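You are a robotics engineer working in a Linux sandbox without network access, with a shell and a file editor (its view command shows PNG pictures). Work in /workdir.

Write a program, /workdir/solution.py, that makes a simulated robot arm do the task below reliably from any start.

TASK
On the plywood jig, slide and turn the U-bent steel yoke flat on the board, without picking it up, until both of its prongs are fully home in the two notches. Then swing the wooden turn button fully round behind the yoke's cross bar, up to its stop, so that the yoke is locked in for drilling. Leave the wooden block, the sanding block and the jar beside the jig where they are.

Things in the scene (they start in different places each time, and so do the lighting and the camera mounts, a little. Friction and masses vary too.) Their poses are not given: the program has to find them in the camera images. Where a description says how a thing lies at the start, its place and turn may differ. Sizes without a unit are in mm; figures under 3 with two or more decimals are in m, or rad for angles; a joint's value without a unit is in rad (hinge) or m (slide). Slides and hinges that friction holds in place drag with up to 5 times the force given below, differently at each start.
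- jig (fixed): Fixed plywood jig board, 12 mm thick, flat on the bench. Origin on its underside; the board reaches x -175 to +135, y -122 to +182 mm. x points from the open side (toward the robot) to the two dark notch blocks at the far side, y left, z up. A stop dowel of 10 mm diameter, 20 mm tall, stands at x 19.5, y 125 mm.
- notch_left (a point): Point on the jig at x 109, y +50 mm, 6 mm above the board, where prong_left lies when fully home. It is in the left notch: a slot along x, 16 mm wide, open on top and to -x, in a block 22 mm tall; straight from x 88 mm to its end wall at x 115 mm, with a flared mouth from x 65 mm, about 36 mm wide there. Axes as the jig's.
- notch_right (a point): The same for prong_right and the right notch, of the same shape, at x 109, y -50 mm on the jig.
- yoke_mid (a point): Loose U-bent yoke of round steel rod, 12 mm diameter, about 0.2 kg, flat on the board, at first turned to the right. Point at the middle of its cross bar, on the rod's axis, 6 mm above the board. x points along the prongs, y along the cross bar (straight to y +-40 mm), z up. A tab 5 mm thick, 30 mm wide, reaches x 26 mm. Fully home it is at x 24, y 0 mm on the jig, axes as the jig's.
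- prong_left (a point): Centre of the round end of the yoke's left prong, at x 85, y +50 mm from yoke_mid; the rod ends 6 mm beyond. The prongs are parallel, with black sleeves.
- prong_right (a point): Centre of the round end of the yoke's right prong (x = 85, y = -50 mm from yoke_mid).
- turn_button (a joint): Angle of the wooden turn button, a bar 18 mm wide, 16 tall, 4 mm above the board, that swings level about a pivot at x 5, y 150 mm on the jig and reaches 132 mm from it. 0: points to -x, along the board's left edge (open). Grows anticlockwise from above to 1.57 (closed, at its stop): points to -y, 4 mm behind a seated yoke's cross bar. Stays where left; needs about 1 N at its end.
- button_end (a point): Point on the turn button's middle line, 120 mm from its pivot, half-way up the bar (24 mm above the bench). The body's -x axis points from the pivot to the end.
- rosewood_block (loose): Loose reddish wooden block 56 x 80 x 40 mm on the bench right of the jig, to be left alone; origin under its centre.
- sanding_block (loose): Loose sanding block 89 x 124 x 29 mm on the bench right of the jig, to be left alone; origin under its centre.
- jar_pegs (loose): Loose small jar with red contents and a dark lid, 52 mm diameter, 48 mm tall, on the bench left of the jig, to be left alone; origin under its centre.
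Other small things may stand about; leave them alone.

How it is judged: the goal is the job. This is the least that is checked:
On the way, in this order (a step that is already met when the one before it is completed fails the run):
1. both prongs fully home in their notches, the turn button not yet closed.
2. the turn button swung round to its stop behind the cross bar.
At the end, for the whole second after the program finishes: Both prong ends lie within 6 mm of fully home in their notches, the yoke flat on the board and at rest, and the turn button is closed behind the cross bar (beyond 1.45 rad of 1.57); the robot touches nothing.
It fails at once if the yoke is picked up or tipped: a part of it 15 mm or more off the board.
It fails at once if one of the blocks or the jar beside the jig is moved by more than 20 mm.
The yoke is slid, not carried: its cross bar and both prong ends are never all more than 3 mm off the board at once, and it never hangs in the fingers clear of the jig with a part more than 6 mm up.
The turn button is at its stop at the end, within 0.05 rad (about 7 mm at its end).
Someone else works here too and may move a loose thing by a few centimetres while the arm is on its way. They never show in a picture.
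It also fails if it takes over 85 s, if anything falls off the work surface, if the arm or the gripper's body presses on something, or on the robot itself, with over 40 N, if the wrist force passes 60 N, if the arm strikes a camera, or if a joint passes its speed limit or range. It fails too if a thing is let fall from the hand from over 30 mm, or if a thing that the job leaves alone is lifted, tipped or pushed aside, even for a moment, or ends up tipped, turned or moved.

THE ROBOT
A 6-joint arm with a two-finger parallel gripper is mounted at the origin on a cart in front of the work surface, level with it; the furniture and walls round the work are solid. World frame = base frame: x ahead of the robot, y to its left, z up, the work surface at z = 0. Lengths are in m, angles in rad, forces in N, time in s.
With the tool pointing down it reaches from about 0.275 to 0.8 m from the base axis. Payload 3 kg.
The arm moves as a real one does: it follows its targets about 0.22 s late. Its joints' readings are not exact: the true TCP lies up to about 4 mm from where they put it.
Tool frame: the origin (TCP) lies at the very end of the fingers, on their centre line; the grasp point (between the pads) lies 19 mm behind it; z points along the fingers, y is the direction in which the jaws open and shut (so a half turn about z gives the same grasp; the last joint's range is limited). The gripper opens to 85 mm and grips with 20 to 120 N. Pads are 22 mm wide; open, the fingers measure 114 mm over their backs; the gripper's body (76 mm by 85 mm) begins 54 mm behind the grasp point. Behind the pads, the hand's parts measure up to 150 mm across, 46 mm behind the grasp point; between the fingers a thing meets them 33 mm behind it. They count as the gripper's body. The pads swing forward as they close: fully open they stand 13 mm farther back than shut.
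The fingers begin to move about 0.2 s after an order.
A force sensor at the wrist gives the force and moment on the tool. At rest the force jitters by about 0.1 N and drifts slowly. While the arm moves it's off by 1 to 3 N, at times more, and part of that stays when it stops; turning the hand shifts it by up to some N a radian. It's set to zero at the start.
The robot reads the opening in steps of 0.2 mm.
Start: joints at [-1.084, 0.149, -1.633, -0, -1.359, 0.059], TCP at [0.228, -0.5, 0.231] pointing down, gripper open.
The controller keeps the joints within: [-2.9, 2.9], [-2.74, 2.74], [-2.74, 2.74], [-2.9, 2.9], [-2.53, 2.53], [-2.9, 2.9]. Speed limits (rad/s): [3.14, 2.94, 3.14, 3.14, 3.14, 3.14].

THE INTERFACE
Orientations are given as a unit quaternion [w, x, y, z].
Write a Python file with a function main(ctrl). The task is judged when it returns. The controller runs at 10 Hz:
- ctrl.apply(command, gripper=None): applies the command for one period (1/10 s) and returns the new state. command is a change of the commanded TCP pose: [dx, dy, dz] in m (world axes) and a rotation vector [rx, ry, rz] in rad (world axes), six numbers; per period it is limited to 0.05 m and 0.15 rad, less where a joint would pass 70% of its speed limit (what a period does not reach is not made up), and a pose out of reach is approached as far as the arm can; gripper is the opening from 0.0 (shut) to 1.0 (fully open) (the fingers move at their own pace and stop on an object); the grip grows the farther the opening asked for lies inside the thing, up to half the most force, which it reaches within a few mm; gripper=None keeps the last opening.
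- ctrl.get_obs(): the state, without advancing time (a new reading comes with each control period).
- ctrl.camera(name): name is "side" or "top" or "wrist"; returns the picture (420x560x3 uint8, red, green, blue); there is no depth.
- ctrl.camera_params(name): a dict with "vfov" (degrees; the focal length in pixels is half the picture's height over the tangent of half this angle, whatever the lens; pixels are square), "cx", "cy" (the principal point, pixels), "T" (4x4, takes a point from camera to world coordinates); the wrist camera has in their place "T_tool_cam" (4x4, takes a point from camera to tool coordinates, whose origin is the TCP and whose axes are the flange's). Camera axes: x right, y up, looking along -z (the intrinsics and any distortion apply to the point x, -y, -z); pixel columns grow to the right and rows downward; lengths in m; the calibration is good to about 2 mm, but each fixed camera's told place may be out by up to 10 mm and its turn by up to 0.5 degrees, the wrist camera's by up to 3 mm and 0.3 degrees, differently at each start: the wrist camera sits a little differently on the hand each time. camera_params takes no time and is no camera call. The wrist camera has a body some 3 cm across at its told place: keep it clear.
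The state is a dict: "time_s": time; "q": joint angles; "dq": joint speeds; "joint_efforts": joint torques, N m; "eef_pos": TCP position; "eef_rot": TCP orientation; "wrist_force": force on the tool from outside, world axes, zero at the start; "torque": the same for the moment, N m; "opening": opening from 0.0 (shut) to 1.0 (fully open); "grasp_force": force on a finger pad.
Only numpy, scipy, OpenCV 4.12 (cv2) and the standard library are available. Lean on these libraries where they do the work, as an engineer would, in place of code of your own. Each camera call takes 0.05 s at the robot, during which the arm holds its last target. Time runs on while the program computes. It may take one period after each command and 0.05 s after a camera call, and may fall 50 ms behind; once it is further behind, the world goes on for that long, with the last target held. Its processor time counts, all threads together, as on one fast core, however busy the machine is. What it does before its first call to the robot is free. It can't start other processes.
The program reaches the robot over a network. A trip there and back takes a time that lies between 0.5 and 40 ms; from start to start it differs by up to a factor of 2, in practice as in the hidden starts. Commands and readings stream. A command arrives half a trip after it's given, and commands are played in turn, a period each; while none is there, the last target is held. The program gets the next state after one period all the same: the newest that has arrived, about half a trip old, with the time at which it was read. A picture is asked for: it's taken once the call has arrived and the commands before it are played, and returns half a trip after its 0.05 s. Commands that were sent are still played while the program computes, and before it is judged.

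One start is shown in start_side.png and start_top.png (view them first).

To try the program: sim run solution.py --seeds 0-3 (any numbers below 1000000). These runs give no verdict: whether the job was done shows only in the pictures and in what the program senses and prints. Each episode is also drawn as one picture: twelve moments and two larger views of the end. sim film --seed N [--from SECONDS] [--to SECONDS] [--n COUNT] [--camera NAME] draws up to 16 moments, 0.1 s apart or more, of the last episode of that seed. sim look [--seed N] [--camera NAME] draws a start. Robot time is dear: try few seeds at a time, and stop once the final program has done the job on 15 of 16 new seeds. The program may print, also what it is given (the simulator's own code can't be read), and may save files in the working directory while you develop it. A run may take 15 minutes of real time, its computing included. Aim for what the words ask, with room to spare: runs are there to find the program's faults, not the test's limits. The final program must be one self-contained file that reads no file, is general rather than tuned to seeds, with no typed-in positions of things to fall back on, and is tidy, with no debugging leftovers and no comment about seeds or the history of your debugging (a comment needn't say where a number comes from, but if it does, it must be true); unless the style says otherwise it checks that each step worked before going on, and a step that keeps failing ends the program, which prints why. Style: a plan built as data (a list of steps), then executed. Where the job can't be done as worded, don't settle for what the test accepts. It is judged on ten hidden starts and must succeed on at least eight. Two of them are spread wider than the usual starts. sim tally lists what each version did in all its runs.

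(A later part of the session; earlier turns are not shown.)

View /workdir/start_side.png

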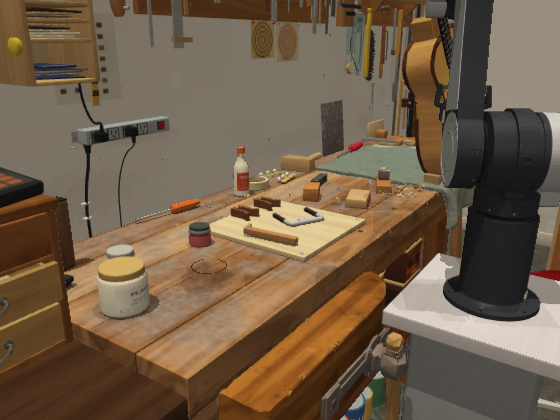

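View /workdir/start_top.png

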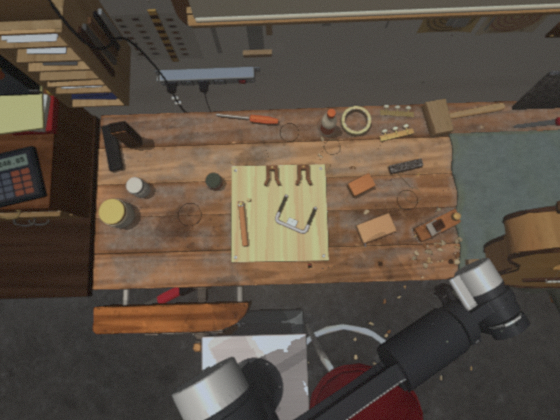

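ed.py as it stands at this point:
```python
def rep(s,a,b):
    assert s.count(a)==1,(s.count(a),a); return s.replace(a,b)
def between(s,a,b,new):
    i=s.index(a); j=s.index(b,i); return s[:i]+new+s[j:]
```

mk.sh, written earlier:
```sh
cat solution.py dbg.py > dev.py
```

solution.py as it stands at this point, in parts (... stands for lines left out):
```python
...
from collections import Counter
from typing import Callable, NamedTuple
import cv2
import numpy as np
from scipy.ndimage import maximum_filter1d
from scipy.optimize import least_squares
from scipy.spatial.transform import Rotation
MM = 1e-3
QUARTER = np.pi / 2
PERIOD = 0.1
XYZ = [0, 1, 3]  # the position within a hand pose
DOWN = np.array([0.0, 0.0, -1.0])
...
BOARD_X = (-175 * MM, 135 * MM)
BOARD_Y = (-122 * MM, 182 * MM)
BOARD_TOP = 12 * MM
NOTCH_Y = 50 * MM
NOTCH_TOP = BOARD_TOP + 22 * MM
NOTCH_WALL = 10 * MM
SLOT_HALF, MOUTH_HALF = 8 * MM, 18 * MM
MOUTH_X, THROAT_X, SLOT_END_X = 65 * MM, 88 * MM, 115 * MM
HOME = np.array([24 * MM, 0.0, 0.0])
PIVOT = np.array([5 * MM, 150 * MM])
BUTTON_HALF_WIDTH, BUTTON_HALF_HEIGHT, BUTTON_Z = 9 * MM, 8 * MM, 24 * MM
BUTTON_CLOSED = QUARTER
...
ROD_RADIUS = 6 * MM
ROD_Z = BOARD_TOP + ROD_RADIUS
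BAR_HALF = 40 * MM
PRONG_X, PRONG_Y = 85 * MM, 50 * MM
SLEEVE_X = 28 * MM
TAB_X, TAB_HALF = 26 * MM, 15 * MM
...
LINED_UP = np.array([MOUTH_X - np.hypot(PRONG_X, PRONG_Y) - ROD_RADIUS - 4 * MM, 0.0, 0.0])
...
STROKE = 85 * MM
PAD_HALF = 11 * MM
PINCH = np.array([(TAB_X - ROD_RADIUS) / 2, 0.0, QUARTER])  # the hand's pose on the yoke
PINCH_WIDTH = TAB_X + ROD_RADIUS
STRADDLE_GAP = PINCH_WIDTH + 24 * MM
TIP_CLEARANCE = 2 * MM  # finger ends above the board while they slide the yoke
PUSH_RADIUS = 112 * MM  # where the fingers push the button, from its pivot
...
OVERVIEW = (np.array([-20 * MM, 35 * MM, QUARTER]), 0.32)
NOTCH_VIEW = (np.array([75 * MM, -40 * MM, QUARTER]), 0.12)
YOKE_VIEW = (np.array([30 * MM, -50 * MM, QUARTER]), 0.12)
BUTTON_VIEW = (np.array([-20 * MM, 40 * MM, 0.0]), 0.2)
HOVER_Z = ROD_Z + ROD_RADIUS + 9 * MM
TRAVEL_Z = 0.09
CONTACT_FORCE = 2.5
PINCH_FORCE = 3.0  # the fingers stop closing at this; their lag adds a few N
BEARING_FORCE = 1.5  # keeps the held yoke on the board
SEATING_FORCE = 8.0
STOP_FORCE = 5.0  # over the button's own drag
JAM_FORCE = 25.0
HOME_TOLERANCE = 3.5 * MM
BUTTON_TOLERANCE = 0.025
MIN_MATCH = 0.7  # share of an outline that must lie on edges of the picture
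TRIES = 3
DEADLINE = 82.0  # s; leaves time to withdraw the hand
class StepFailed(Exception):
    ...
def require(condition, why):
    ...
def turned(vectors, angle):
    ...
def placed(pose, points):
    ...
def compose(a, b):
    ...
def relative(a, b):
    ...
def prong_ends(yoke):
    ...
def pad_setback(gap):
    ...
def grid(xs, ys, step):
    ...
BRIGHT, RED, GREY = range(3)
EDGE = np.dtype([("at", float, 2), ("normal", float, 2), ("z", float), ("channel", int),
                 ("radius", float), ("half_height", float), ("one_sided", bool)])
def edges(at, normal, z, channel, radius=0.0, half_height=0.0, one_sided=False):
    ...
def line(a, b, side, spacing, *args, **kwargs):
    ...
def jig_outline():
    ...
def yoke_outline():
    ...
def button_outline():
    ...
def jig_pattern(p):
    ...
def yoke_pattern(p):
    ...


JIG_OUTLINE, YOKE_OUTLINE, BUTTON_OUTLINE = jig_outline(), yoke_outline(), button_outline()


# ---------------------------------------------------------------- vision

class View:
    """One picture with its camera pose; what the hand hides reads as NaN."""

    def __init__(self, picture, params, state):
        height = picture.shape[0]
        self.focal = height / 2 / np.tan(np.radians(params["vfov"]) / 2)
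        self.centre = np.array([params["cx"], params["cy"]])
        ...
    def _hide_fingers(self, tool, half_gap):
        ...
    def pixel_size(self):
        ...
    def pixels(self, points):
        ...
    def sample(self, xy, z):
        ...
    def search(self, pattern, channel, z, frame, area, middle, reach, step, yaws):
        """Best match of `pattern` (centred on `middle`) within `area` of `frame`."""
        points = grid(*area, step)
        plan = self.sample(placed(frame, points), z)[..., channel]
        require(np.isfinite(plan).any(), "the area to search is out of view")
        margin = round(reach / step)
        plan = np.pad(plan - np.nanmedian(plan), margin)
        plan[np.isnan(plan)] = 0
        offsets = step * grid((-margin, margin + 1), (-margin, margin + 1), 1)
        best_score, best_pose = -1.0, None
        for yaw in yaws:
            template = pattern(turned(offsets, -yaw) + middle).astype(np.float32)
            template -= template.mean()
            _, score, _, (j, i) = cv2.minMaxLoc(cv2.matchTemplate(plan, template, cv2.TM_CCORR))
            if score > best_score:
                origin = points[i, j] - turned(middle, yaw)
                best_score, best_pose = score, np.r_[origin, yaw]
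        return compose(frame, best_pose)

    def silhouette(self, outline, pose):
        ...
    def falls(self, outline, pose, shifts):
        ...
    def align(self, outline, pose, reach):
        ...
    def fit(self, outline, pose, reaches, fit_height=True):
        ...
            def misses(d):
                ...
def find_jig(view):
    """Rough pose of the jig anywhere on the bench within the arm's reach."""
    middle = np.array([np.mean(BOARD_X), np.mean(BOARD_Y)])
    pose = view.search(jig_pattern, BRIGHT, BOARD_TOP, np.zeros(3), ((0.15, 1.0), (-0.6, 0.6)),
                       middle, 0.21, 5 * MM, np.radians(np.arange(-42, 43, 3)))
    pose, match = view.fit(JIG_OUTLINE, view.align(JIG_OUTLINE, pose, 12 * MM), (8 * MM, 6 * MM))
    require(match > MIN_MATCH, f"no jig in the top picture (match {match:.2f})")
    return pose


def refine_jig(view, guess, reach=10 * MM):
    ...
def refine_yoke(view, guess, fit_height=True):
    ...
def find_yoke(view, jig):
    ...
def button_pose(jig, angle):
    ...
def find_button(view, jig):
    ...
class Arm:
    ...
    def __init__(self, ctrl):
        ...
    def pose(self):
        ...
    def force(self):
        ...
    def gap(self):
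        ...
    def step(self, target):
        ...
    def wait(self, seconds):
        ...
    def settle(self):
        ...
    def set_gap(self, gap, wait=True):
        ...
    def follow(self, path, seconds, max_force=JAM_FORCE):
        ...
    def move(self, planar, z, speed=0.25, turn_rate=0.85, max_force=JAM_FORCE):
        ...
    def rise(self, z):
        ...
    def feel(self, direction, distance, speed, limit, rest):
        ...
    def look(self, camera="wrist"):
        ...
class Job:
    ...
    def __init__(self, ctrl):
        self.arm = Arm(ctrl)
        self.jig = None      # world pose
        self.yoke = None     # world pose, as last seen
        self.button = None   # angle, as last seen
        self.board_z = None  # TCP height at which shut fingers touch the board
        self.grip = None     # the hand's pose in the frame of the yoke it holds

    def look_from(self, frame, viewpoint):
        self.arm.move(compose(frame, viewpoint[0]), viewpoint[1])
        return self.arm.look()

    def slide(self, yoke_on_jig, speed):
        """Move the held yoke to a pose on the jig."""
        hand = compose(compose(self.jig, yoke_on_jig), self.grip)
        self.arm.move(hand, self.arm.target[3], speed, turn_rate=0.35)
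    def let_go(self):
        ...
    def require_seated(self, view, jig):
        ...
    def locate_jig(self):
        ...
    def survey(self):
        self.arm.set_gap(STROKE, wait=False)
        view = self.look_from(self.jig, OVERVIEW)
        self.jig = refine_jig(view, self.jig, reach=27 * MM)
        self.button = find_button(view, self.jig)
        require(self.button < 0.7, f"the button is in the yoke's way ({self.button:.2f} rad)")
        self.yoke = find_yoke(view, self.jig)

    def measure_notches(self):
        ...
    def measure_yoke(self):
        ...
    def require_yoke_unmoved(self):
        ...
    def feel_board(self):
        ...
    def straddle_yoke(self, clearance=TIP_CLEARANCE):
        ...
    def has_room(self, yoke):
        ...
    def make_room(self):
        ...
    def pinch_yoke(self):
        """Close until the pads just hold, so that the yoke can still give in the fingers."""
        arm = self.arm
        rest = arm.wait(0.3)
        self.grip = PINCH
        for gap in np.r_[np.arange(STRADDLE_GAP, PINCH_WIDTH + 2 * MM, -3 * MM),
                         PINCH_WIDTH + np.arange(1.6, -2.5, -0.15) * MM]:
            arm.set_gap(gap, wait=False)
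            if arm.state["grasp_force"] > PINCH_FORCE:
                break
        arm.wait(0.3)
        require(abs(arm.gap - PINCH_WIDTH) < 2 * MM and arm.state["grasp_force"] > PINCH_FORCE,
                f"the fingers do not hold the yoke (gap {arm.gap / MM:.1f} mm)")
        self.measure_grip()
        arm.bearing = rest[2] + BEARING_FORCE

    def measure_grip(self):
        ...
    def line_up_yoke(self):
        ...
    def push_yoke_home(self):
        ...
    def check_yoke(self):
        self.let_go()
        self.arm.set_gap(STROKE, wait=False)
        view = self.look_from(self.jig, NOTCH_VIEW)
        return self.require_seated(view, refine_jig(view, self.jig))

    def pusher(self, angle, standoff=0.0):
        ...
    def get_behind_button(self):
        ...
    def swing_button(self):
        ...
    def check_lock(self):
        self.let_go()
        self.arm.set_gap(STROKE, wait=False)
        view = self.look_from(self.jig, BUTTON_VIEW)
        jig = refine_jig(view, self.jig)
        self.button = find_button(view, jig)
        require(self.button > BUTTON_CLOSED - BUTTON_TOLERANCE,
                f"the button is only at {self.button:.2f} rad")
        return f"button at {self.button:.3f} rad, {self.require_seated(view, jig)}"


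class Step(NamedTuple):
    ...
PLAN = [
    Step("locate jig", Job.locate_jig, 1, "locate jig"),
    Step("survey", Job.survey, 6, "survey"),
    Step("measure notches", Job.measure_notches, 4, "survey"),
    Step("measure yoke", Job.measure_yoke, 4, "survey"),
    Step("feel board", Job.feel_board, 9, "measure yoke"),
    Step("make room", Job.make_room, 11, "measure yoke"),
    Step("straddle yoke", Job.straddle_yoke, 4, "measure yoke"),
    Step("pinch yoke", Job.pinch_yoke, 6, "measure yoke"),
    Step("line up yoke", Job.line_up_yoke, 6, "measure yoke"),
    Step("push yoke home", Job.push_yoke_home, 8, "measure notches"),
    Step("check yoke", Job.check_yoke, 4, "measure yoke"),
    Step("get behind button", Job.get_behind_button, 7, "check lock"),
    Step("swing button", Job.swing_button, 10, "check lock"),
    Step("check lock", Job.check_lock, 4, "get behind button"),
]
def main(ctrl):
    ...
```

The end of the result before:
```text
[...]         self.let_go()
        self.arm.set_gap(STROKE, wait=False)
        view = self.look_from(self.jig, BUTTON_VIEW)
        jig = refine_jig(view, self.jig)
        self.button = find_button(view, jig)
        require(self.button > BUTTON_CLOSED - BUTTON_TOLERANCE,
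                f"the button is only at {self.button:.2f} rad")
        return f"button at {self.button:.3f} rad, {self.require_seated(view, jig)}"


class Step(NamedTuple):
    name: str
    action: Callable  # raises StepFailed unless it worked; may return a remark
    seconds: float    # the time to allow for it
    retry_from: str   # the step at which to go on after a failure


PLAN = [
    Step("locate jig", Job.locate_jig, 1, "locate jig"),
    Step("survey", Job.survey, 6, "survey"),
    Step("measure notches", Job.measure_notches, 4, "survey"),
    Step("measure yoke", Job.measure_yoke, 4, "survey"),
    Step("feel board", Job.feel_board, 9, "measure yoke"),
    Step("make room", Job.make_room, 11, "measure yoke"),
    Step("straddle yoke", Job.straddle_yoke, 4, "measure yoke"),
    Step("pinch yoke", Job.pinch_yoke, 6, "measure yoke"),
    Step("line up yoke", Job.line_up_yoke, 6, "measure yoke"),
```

```bash
cd /workdir; python3 - <<'E'
from ed import *
s=open('solution.py').read()
s=rep(s,'''            if arm.state["grasp_force"] > PINCH_FORCE:
                break''','''            if arm.gap < PINCH_WIDTH + MM and arm.state["grasp_force"] > PINCH_FORCE:
                break''')
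s=rep(s,'''        self.arm.set_gap(STROKE, wait=False)
        view = self.look_from(self.jig, OVERVIEW)''','''        view = self.look_from(self.jig, OVERVIEW)''')
s=rep(s,'''        self.arm.set_gap(STROKE, wait=False)
        view = self.look_from(self.jig, NOTCH_VIEW)''','''        view = self.look_from(self.jig, NOTCH_VIEW)''')
s=rep(s,'''        self.arm.set_gap(STROKE, wait=False)
        view = self.look_from(self.jig, BUTTON_VIEW)''','''        view = self.look_from(self.jig, BUTTON_VIEW)''')
s=rep(s,'''viewpoint):
''','''viewpoint):
        self.arm.set_gap(STROKE, wait=False)
''')
open('solution.py','w').write(s)
E
sh mk.sh; sim run solution.py --seeds 101-104 | grep -v ': ok$'
```

```text
seed 101: ran (51.05 s, 0.25 s of it while the program computed)
  peaks (forces smoothed over 0.04 s; joint_speed as a share of its limit): {'wrist_N': 13.2, 'joint_speed': 0.43}
  printed:
     15.2 s  make room: not needed
     29.3 s  check yoke: prongs 0.4 and 0.5 mm from home
     46.9 s  check lock: button at 1.575 rad, prongs 0.7 and 0.7 mm from home
    The yoke is home and locked.
seed 102: ran (50.15 s, 0.34 s of it while the program computed)
  peaks (forces smoothed over 0.04 s; joint_speed as a share of its limit): {'wrist_N': 12.35, 'joint_speed': 0.44}
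  printed:
     14.8 s  make room: not needed
     29.0 s  check yoke: prongs 0.7 and 0.6 mm from home
     46.3 s  check lock: button at 1.570 rad, prongs 0.5 and 0.3 mm from home
    The yoke is home and locked.
seed 103: ran (50.08 s, 0.2 s of it while the program computed)
  peaks (forces smoothed over 0.04 s; joint_speed as a share of its limit): {'wrist_N': 13.07, 'joint_speed': 0.43}
  printed:
     15.1 s  make room: not needed
     28.8 s  check yoke: prongs 0.9 and 0.7 mm from home
     46.2 s  check lock: button at 1.574 rad, prongs 0.7 and 0.9 mm from home
    The yoke is home and locked.
seed 104: ran (50.68 s, 0.36 s of it while the program computed)
  peaks (forces smoothed over 0.04 s; joint_speed as a share of its limit): {'wrist_N': 14.54, 'joint_speed': 0.45}
  printed:
     15.1 s  make room: not needed
     29.0 s  check yoke: prongs 0.2 and 0.3 mm from home
     46.8 s  check lock: button at 1.569 rad, prongs 0.2 and 0.2 mm from home
    The yoke is home and locked.
seed 101 drawn, picture: /workdir/pics/film_15_101.png
seed 102 drawn, picture: /workdir/pics/film_15_102.png
seed 103 drawn, picture: /workdir/pics/film_15_103.png
seed 104 drawn, picture: /workdir/pics/film_15_104.png
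4 run
```

```bash
cd /workdir; sim run solution.py --seeds 105-110 | grep -v ': ok$'
```

```bash
cd /workdir; sim film --seed 104 --from 20 --to 31 --n 12 --camera wrist
```

```text
seed 105: ran (49.57 s, 0.17 s of it while the program computed)
  peaks (forces smoothed over 0.04 s; joint_speed as a share of its limit): {'wrist_N': 13.12, 'joint_speed': 0.44}
  printed:
     14.8 s  make room: not needed
     28.7 s  check yoke: prongs 0.5 and 0.5 mm from home
     45.8 s  check lock: button at 1.571 rad, prongs 0.2 and 0.5 mm from home
    The yoke is home and locked.
seed 106: ran (51.73 s, 0.22 s of it while the program computed)
  peaks (forces smoothed over 0.04 s; joint_speed as a share of its limit): {'wrist_N': 14.27, 'joint_speed': 0.44}
  printed:
     15.2 s  make room: not needed
     29.6 s  check yoke: prongs 0.4 and 0.4 mm from home
     47.7 s  check lock: button at 1.574 rad, prongs 0.7 and 0.7 mm from home
    The yoke is home and locked.
seed 107: ran (1.72 s, 0.11 s of it while the program computed)
  peaks (forces smoothed over 0.04 s; joint_speed as a share of its limit): {'wrist_N': 0.16, 'joint_speed': 0.01}
  printed:
      0.1 s  locate jig: failed, no jig in the top picture (match 0.60)
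      0.1 s  locate jig: failed, no jig in the top picture (match 0.59)
      0.1 s  locate jig: failed, no jig in the top picture (match 0.58)
    Giving up: 'locate jig' failed 3 times; last, no jig in the top picture (match 0.58).
seed 108: ran (50.19 s, 0.11 s of it while the program computed)
  peaks (forces smoothed over 0.04 s; joint_speed as a share of its limit): {'wrist_N': 13.38, 'joint_speed': 0.44}
  printed:
     14.9 s  make room: not needed
     28.3 s  check yoke: prongs 0.2 and 0.2 mm from home
     46.2 s  check lock: button at 1.572 rad, prongs 0.5 and 0.5 mm from home
    The yoke is home and locked.
seed 109: ran (49.66 s, 0.36 s of it while the program computed)
  peaks (forces smoothed over 0.04 s; joint_speed as a share of its limit): {'wrist_N': 12.34, 'joint_speed': 0.44}
  printed:
     15.0 s  make room: not needed
     28.8 s  check yoke: prongs 0.2 and 0.4 mm from home
     45.8 s  check lock: button at 1.570 rad, prongs 0.4 and 0.4 mm from home
    The yoke is home and locked.
seed 110: ran (50.57 s, 0.17 s of it while the program computed)
  peaks (forces smoothed over 0.04 s; joint_speed as a share of its limit): {'wrist_N': 12.17, 'joint_speed': 0.44}
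  printed:
     14.8 s  make room: not needed
     28.4 s  check yoke: prongs 0.7 and 0.7 mm from home
     46.6 s  check lock: button at 1.566 rad, prongs 0.6 and 0.7 mm from home
    The yoke is home and locked.
seed 105 drawn, picture: /workdir/pics/film_21_105.png
seed 106 drawn, picture: /workdir/pics/film_21_106.png
seed 107 drawn, picture: /workdir/pics/film_21_107.png
seed 108 drawn, picture: /workdir/pics/film_21_108.png
seed 109 drawn, picture: /workdir/pics/film_21_109.png
seed 110 drawn, picture: /workdir/pics/film_21_110.png
6 run
```

```text
picture: /workdir/pics/part_0_104.png
```

```bash
cd /workdir; cat > probe.py <<'E'
import pickle
def main(ctrl):
    pickle.dump((ctrl.camera('top'),ctrl.camera_params('top'),ctrl.get_obs()),open('d/top107.pkl','wb'))
E
sim run probe.py --seeds 107; python3 - <<'E'
import pickle
from solution import *
x=pickle.load(open('d/top107.pkl','rb'));v=View(*x)
middle = np.array([np.mean(BOARD_X), np.mean(BOARD_Y)])
p = v.search(jig_pattern, BRIGHT, BOARD_TOP, np.zeros(3), ((0.15, 1.0), (-0.6, 0.6)),middle, 0.21, 5 * MM, np.radians(np.arange(-42, 43, 3)))
a=v.align(JIG_OUTLINE,p,.012);f=v.fit(JIG_OUTLINE,a,(.008,.006));print(p,a,f)
im=cv2.resize(x[0][...,::-1],None,fx=3,fy=3,interpolation=cv2.INTER_CUBIC)
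for q,c in((p,(255,0,0)),(f[0],(0,0,255))):
    at,n,u=v.silhouette(JIG_OUTLINE,q)
    for b in v.pixels(np.c_[at,JIG_OUTLINE['z']]): cv2.circle(im,tuple(((b+.5)*3).astype(int).tolist()),1,c,-1)
cv2.imwrite('z.png',im)
E
```

View /workdir/z.png

View /workdir/pics/part_0_104.png

```text
seed 107: ran (1.37 s)
  peaks (forces smoothed over 0.04 s; joint_speed as a share of its limit): {'wrist_N': 0.02, 'joint_speed': 0.0}
1 run
[0.51302629 0.03225491 0.10471976] [0.51039381 0.03252864 0.09754234] (array([0.5108858 , 0.03279465, 0.09321414]), np.float64(0.6099290780141844))
```

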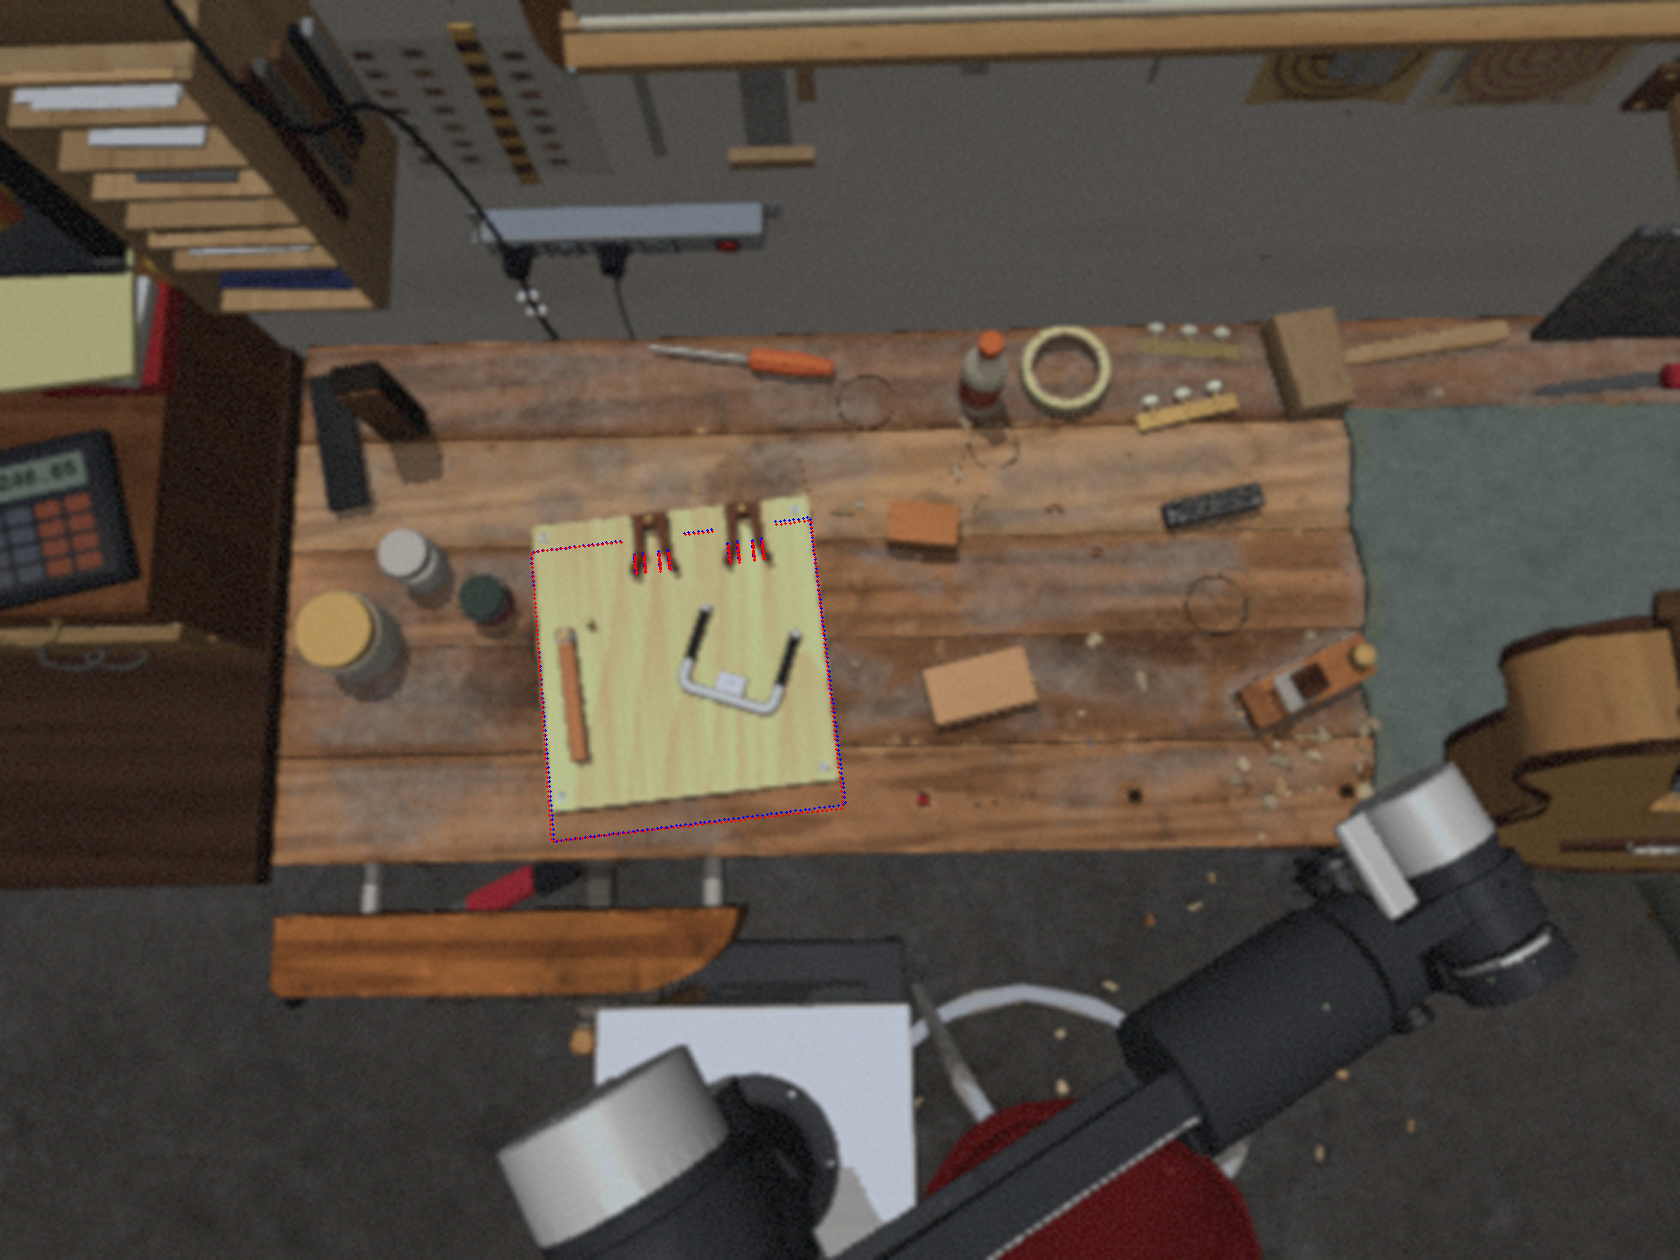

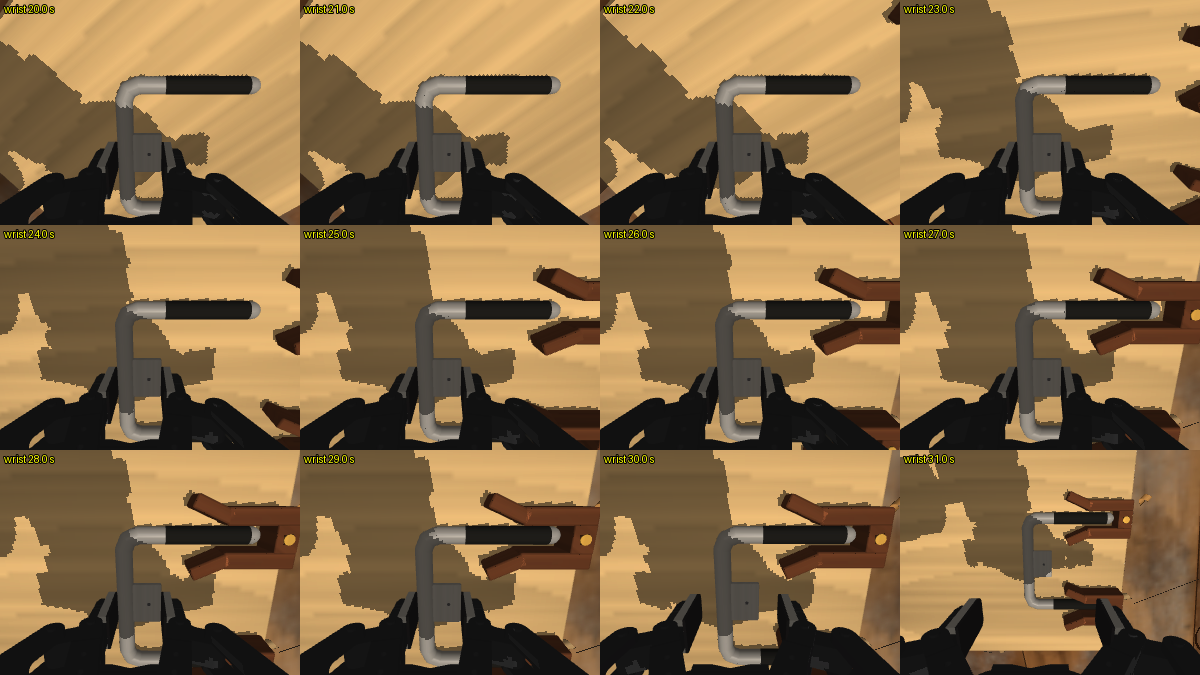

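```bash
cd /workdir; cp solution.py old.py; python3 - <<'E'
from ed import *
s=open('solution.py').read()
s=rep(s,"        plan[np.isnan(plan)] = 0\n","        plan = detail(np.nan_to_num(plan)).clip(-0.2, 0.2)\n")
s=rep(s,'''            template = pattern(turned(offsets, -yaw) + middle).astype(np.float32)
            template -= template.mean()
''','''            template = detail(pattern(turned(offsets, -yaw) + middle).astype(np.float32))
''')
s=rep(s,"class View:",'''def detail(image):
    """The image less its broad shading, so that edges decide a match and not large areas."""
    return image - cv2.GaussianBlur(image, (0, 0), 4)


class View:''')
s=rep(s,"middle, 0.21, 5 * MM","middle, 0.24, 5 * MM")
s=rep(s,"pose, 12 * MM), (8","pose, 20 * MM), (8")
open('solution.py','w').write(s)
E
for s in $(seq 200 259); do sim look --seed $s --camera top; done | sed 's/picture: //' > looks.txt
cat > tl.py <<'E'
import pickle,glob,old
from solution import *
import solution
np.set_printoptions(precision=3,suppress=True)
x=pickle.load(open('d/top107.pkl','rb'))
M=[];f=View.fit;S=[];se=View.search
def fit(s,*a,**k):
    r=f(s,*a,**k);M.append(r[1]);return r
def search(s,*a):
    r=se(s,*a);S.append(r);return r
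View.fit=fit;View.search=search
R=[];bad=0
for im in [x[0]]+[cv2.imread(l.strip())[...,::-1].copy() for l in open('looks.txt')]:
    try: old.find_jig(old.View(im,*x[1:]))
    except old.StepFailed: bad+=1
    v=View(im,*x[1:])
    try: j=find_jig(v)
    except StepFailed as e: print('FAIL',e);continue
    y=relative(j,v.search(yoke_pattern, GREY, ROD_Z, j, (BOARD_X, BOARD_Y),np.array([35 * MM, 0]), 0.09, 2.5 * MM,np.radians(np.arange(-100, 41, 4))))
    R.append(np.r_[j,M[-1],np.abs(S[-2]-j),y])
R=np.array(R);print('old failures',bad,len(R));print(R.min(0));print(R.max(0))
for fn in sorted(glob.glob('d/r_*.pkl')):
    L=pickle.load(open(fn,'rb'));find_jig(View(*L['img'][0][1:]))
    if L['bz'] is None: continue
    print(fn,max(float(np.abs(relative(q,find_yoke(View(*L['img'][i][1:]),L['jig']))).max().round(4)) for i,k,p,q,m,dz in L['fit'] if k=='yoke' and m>.7))
E
python3 tl.py
```

```text
old failures 1 61
[ 0.5   -0.122 -0.27   0.99   0.     0.     0.    -0.091 -0.016 -0.838]
[ 0.627  0.069  0.188  1.     0.006  0.006  0.033 -0.066  0.016 -0.419]
d/r_18812.pkl 0.0019
d/r_43714.pkl 0.0025
d/r_55992.pkl 0.0017
d/r_57123.pkl 0.0031
d/r_65227.pkl 0.0007
d/r_88414.pkl 0.0044
```

```bash
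cd /workdir; sim run solution.py --seeds 301-308 | grep -v ': ok$' | grep -v 'not needed\|printed:'
```

```text
seed 301: ran (52.21 s, 0.23 s of it while the program computed)
  peaks (forces smoothed over 0.04 s; joint_speed as a share of its limit): {'wrist_N': 11.91, 'joint_speed': 0.44}
     29.6 s  check yoke: prongs 0.4 and 0.4 mm from home
     48.3 s  check lock: button at 1.570 rad, prongs 0.2 and 0.3 mm from home
    The yoke is home and locked.
seed 302: ran (50.05 s, 0.26 s of it while the program computed)
  peaks (forces smoothed over 0.04 s; joint_speed as a share of its limit): {'wrist_N': 16.16, 'joint_speed': 0.45}
     28.8 s  check yoke: prongs 0.4 and 0.4 mm from home
     46.3 s  check lock: button at 1.569 rad, prongs 0.2 and 0.5 mm from home
    The yoke is home and locked.
seed 303: ran (49.55 s, 0.25 s of it while the program computed)
  peaks (forces smoothed over 0.04 s; joint_speed as a share of its limit): {'wrist_N': 12.63, 'joint_speed': 0.44}
     27.9 s  check yoke: prongs 0.6 and 0.6 mm from home
     45.5 s  check lock: button at 1.565 rad, prongs 0.8 and 0.8 mm from home
    The yoke is home and locked.
seed 304: ran (51.64 s, 0.12 s of it while the program computed)
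  peaks (forces smoothed over 0.04 s; joint_speed as a share of its limit): {'wrist_N': 15.36, 'joint_speed': 0.44}
     29.6 s  check yoke: prongs 0.2 and 0.2 mm from home
     47.8 s  check lock: button at 1.570 rad, prongs 0.3 and 0.2 mm from home
    The yoke is home and locked.
seed 305: ran (51.08 s, 0.1 s of it while the program computed)
  peaks (forces smoothed over 0.04 s; joint_speed as a share of its limit): {'wrist_N': 13.23, 'joint_speed': 0.44}
     28.5 s  check yoke: prongs 0.8 and 0.9 mm from home
     46.6 s  check lock: button at 1.575 rad, prongs 1.1 and 1.1 mm from home
    The yoke is home and locked.
seed 306: ran (52.14 s, 0.25 s of it while the program computed)
  peaks (forces smoothed over 0.04 s; joint_speed as a share of its limit): {'wrist_N': 14.89, 'joint_speed': 0.46}
     30.3 s  check yoke: prongs 0.1 and 0.1 mm from home
     48.0 s  check lock: button at 1.570 rad, prongs 0.2 and 0.2 mm from home
    The yoke is home and locked.
seed 307: ran (49.93 s, 0.36 s of it while the program computed)
  peaks (forces smoothed over 0.04 s; joint_speed as a share of its limit): {'wrist_N': 12.65, 'joint_speed': 0.43}
     28.5 s  check yoke: prongs 0.7 and 0.7 mm from home
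     46.1 s  check lock: button at 1.571 rad, prongs 0.5 and 0.5 mm from home
    The yoke is home and locked.
seed 308: ran (50.6 s, 0.24 s of it while the program computed)
  peaks (forces smoothed over 0.04 s; joint_speed as a share of its limit): {'wrist_N': 12.77, 'joint_speed': 0.44}
     28.4 s  check yoke: prongs 0.8 and 0.8 mm from home
     46.5 s  check lock: button at 1.569 rad, prongs 0.5 and 0.6 mm from home
    The yoke is home and locked.
seed 301 drawn, picture: /workdir/pics/film_30_301.png
seed 302 drawn, picture: /workdir/pics/film_30_302.png
seed 303 drawn, picture: /workdir/pics/film_30_303.png
seed 304 drawn, picture: /workdir/pics/film_30_304.png
seed 305 drawn, picture: /workdir/pics/film_30_305.png
seed 306 drawn, picture: /workdir/pics/film_30_306.png
seed 307 drawn, picture: /workdir/pics/film_30_307.png
seed 308 drawn, picture: /workdir/pics/film_30_308.png
8 run
```

```bash
cd /workdir; sim run solution.py --seeds 309-316 | grep -v ': ok$' | grep -v 'not needed\|printed:\|drawn,'; python3 - <<'E'
import cv2,glob,numpy as np
I=[cv2.imread(glob.glob(f'pics/film_*_{s}.png')[0])[675:] for s in range(301,317)]
I=[np.hstack([cv2.resize(i[:,:600],(280,210)),cv2.resize(i[90:310,690:1020],(315,210))]) for i in I]
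I+=[I[0]*0]*2
cv2.imwrite('z.png',np.vstack([np.hstack(I[k:k+3]) for k in range(0,18,3)]))
E
sim tally
```

View /workdir/z.png

```text
seed 309: ran (50.7 s, 0.1 s of it while the program computed)
  peaks (forces smoothed over 0.04 s; joint_speed as a share of its limit): {'wrist_N': 12.54, 'joint_speed': 0.44}
     29.1 s  check yoke: prongs 1.2 and 1.2 mm from home
     46.7 s  check lock: button at 1.574 rad, prongs 1.1 and 1.0 mm from home
    The yoke is home and locked.
seed 310: ran (50.69 s, 0.41 s of it while the program computed)
  peaks (forces smoothed over 0.04 s; joint_speed as a share of its limit): {'wrist_N': 11.55, 'joint_speed': 0.44}
     28.8 s  check yoke: prongs 0.7 and 0.7 mm from home
     46.9 s  check lock: button at 1.571 rad, prongs 0.4 and 0.6 mm from home
    The yoke is home and locked.
seed 311: ran (51.97 s, 0.28 s of it while the program computed)
  peaks (forces smoothed over 0.04 s; joint_speed as a share of its limit): {'wrist_N': 12.28, 'joint_speed': 0.44}
     29.6 s  check yoke: prongs 0.7 and 0.7 mm from home
     47.8 s  check lock: button at 1.568 rad, prongs 0.9 and 0.8 mm from home
    The yoke is home and locked.
seed 312: ran (48.64 s, 0.26 s of it while the program computed)
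  peaks (forces smoothed over 0.04 s; joint_speed as a share of its limit): {'wrist_N': 15.12, 'joint_speed': 0.45}
     28.2 s  check yoke: prongs 0.5 and 0.5 mm from home
     44.8 s  check lock: button at 1.568 rad, prongs 0.6 and 0.6 mm from home
    The yoke is home and locked.
seed 313: ran (51.33 s, 0.34 s of it while the program computed)
  peaks (forces smoothed over 0.04 s; joint_speed as a share of its limit): {'wrist_N': 13.01, 'joint_speed': 0.44}
     28.7 s  check yoke: prongs 0.1 and 0.0 mm from home
     47.3 s  check lock: button at 1.573 rad, prongs 0.6 and 0.7 mm from home
    The yoke is home and locked.
seed 314: ran (50.52 s, 0.33 s of it while the program computed)
  peaks (forces smoothed over 0.04 s; joint_speed as a share of its limit): {'wrist_N': 13.31, 'joint_speed': 0.44}
     29.1 s  check yoke: prongs 0.2 and 0.3 mm from home
     46.6 s  check lock: button at 1.570 rad, prongs 0.5 and 0.7 mm from home
    The yoke is home and locked.
seed 315: ran (50.34 s, 0.35 s of it while the program computed)
  peaks (forces smoothed over 0.04 s; joint_speed as a share of its limit): {'wrist_N': 12.01, 'joint_speed': 0.44}
     28.5 s  check yoke: prongs 0.4 and 0.4 mm from home
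     46.4 s  check lock: button at 1.566 rad, prongs 0.6 and 0.7 mm from home
    The yoke is home and locked.
seed 316: ran (50.12 s, 0.32 s of it while the program computed)
  peaks (forces smoothed over 0.04 s; joint_speed as a share of its limit): {'wrist_N': 14.22, 'joint_speed': 0.44}
     28.1 s  check yoke: prongs 0.3 and 0.3 mm from home
     46.0 s  check lock: button at 1.571 rad, prongs 0.7 and 0.5 mm from home
    The yoke is home and locked.
8 run
version 1, probe.py: 1 runs, on seeds 0; peak wrist force 0 N, highest fall 0 mm, largest shift of a thing to be left alone 0 mm
version 2, probe.py: 1 runs, on seeds 1; peak wrist force 25 N, highest fall 0 mm, largest shift of a thing to be left alone 0 mm
version 3, dev.py: 1 runs, on seeds 3; peak wrist force 60 N, highest fall 0 mm, largest shift of a thing to be left alone 0 mm
version 4, dev.py: 1 runs, on seeds 2; peak wrist force 0 N, highest fall 0 mm, largest shift of a thing to be left alone 0 mm
version 5, dev.py: 5 runs, on seeds 2,4-7; peak wrist force 15 N, highest fall 0 mm, largest shift of a thing to be left alone 0 mm
version 6, fault.py: 1 runs, on seeds 6; peak wrist force 12 N, highest fall 0 mm, largest shift of a thing to be left alone 0 mm
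version 7, fault.py: 1 runs, on seeds 3; peak wrist force 14 N, highest fall 0 mm, largest shift of a thing to be left alone 0 mm
version 8, solution.py: 10 runs, on seeds 101-110; peak wrist force 14 N, highest fall 0 mm, largest shift of a thing to be left alone 0 mm
version 9, probe.py: 1 runs, on seeds 107; peak wrist force 0 N, highest fall 0 mm, largest shift of a thing to be left alone 0 mm
version 10, solution.py as it stands: 16 runs, on seeds 301-316; peak wrist force 16 N, highest fall 0 mm, largest shift of a thing to be left alone 0 mm
```

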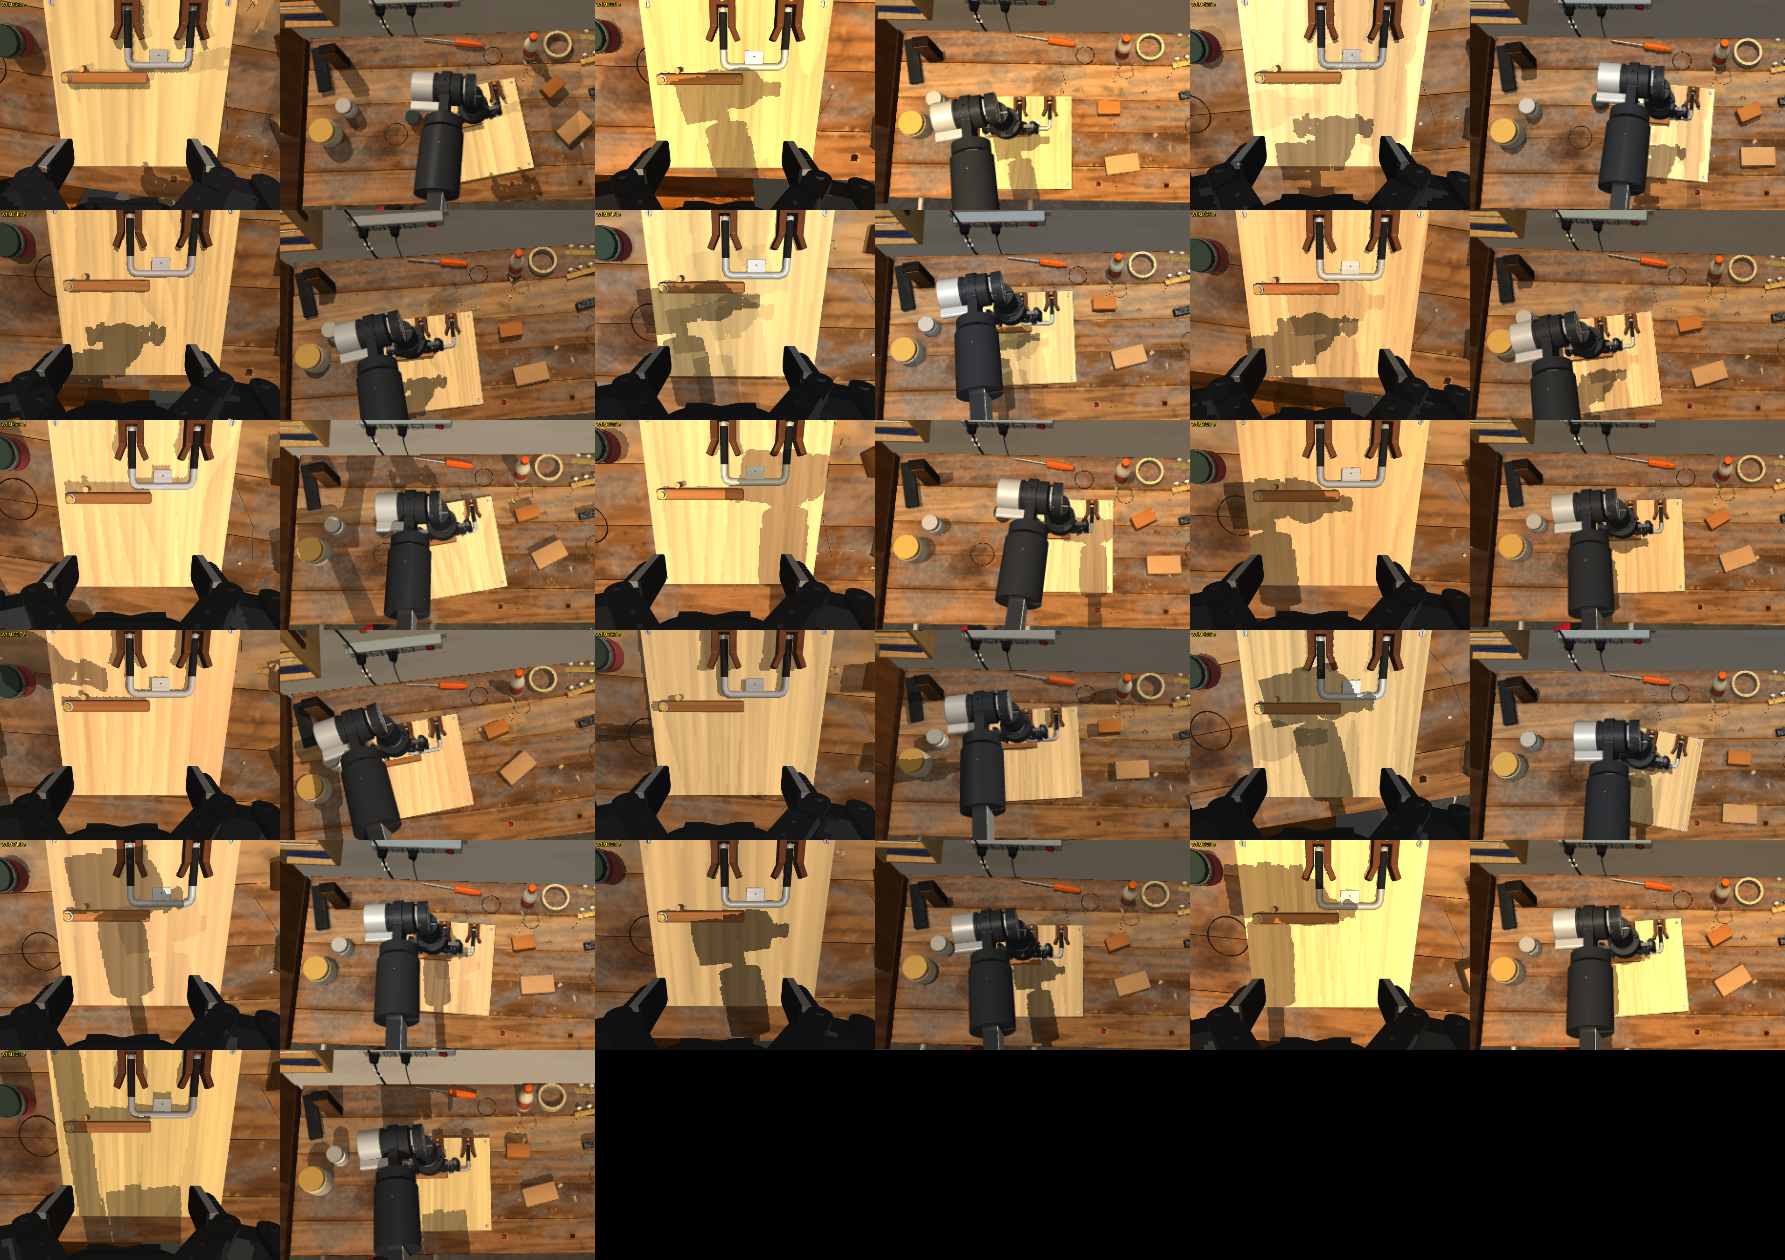

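```bash
cd /workdir; rm -rf an.py dbg.py dev.py ed.py fault.py kin.py looks.txt mk.sh old.py probe.py replay.py t.py tl.py z.png z2.png d __pycache__; ls; grep -n -i 'seed\|open(\|pickle' solution.py; sim tally solution.py | tail -1
```

```text
pics
solution.py
start_side.png
start_top.png
version 10, solution.py as it stands: 16 runs, on seeds 301-316; peak wrist force 16 N, highest fall 0 mm, largest shift of a thing to be left alone 0 mm
```

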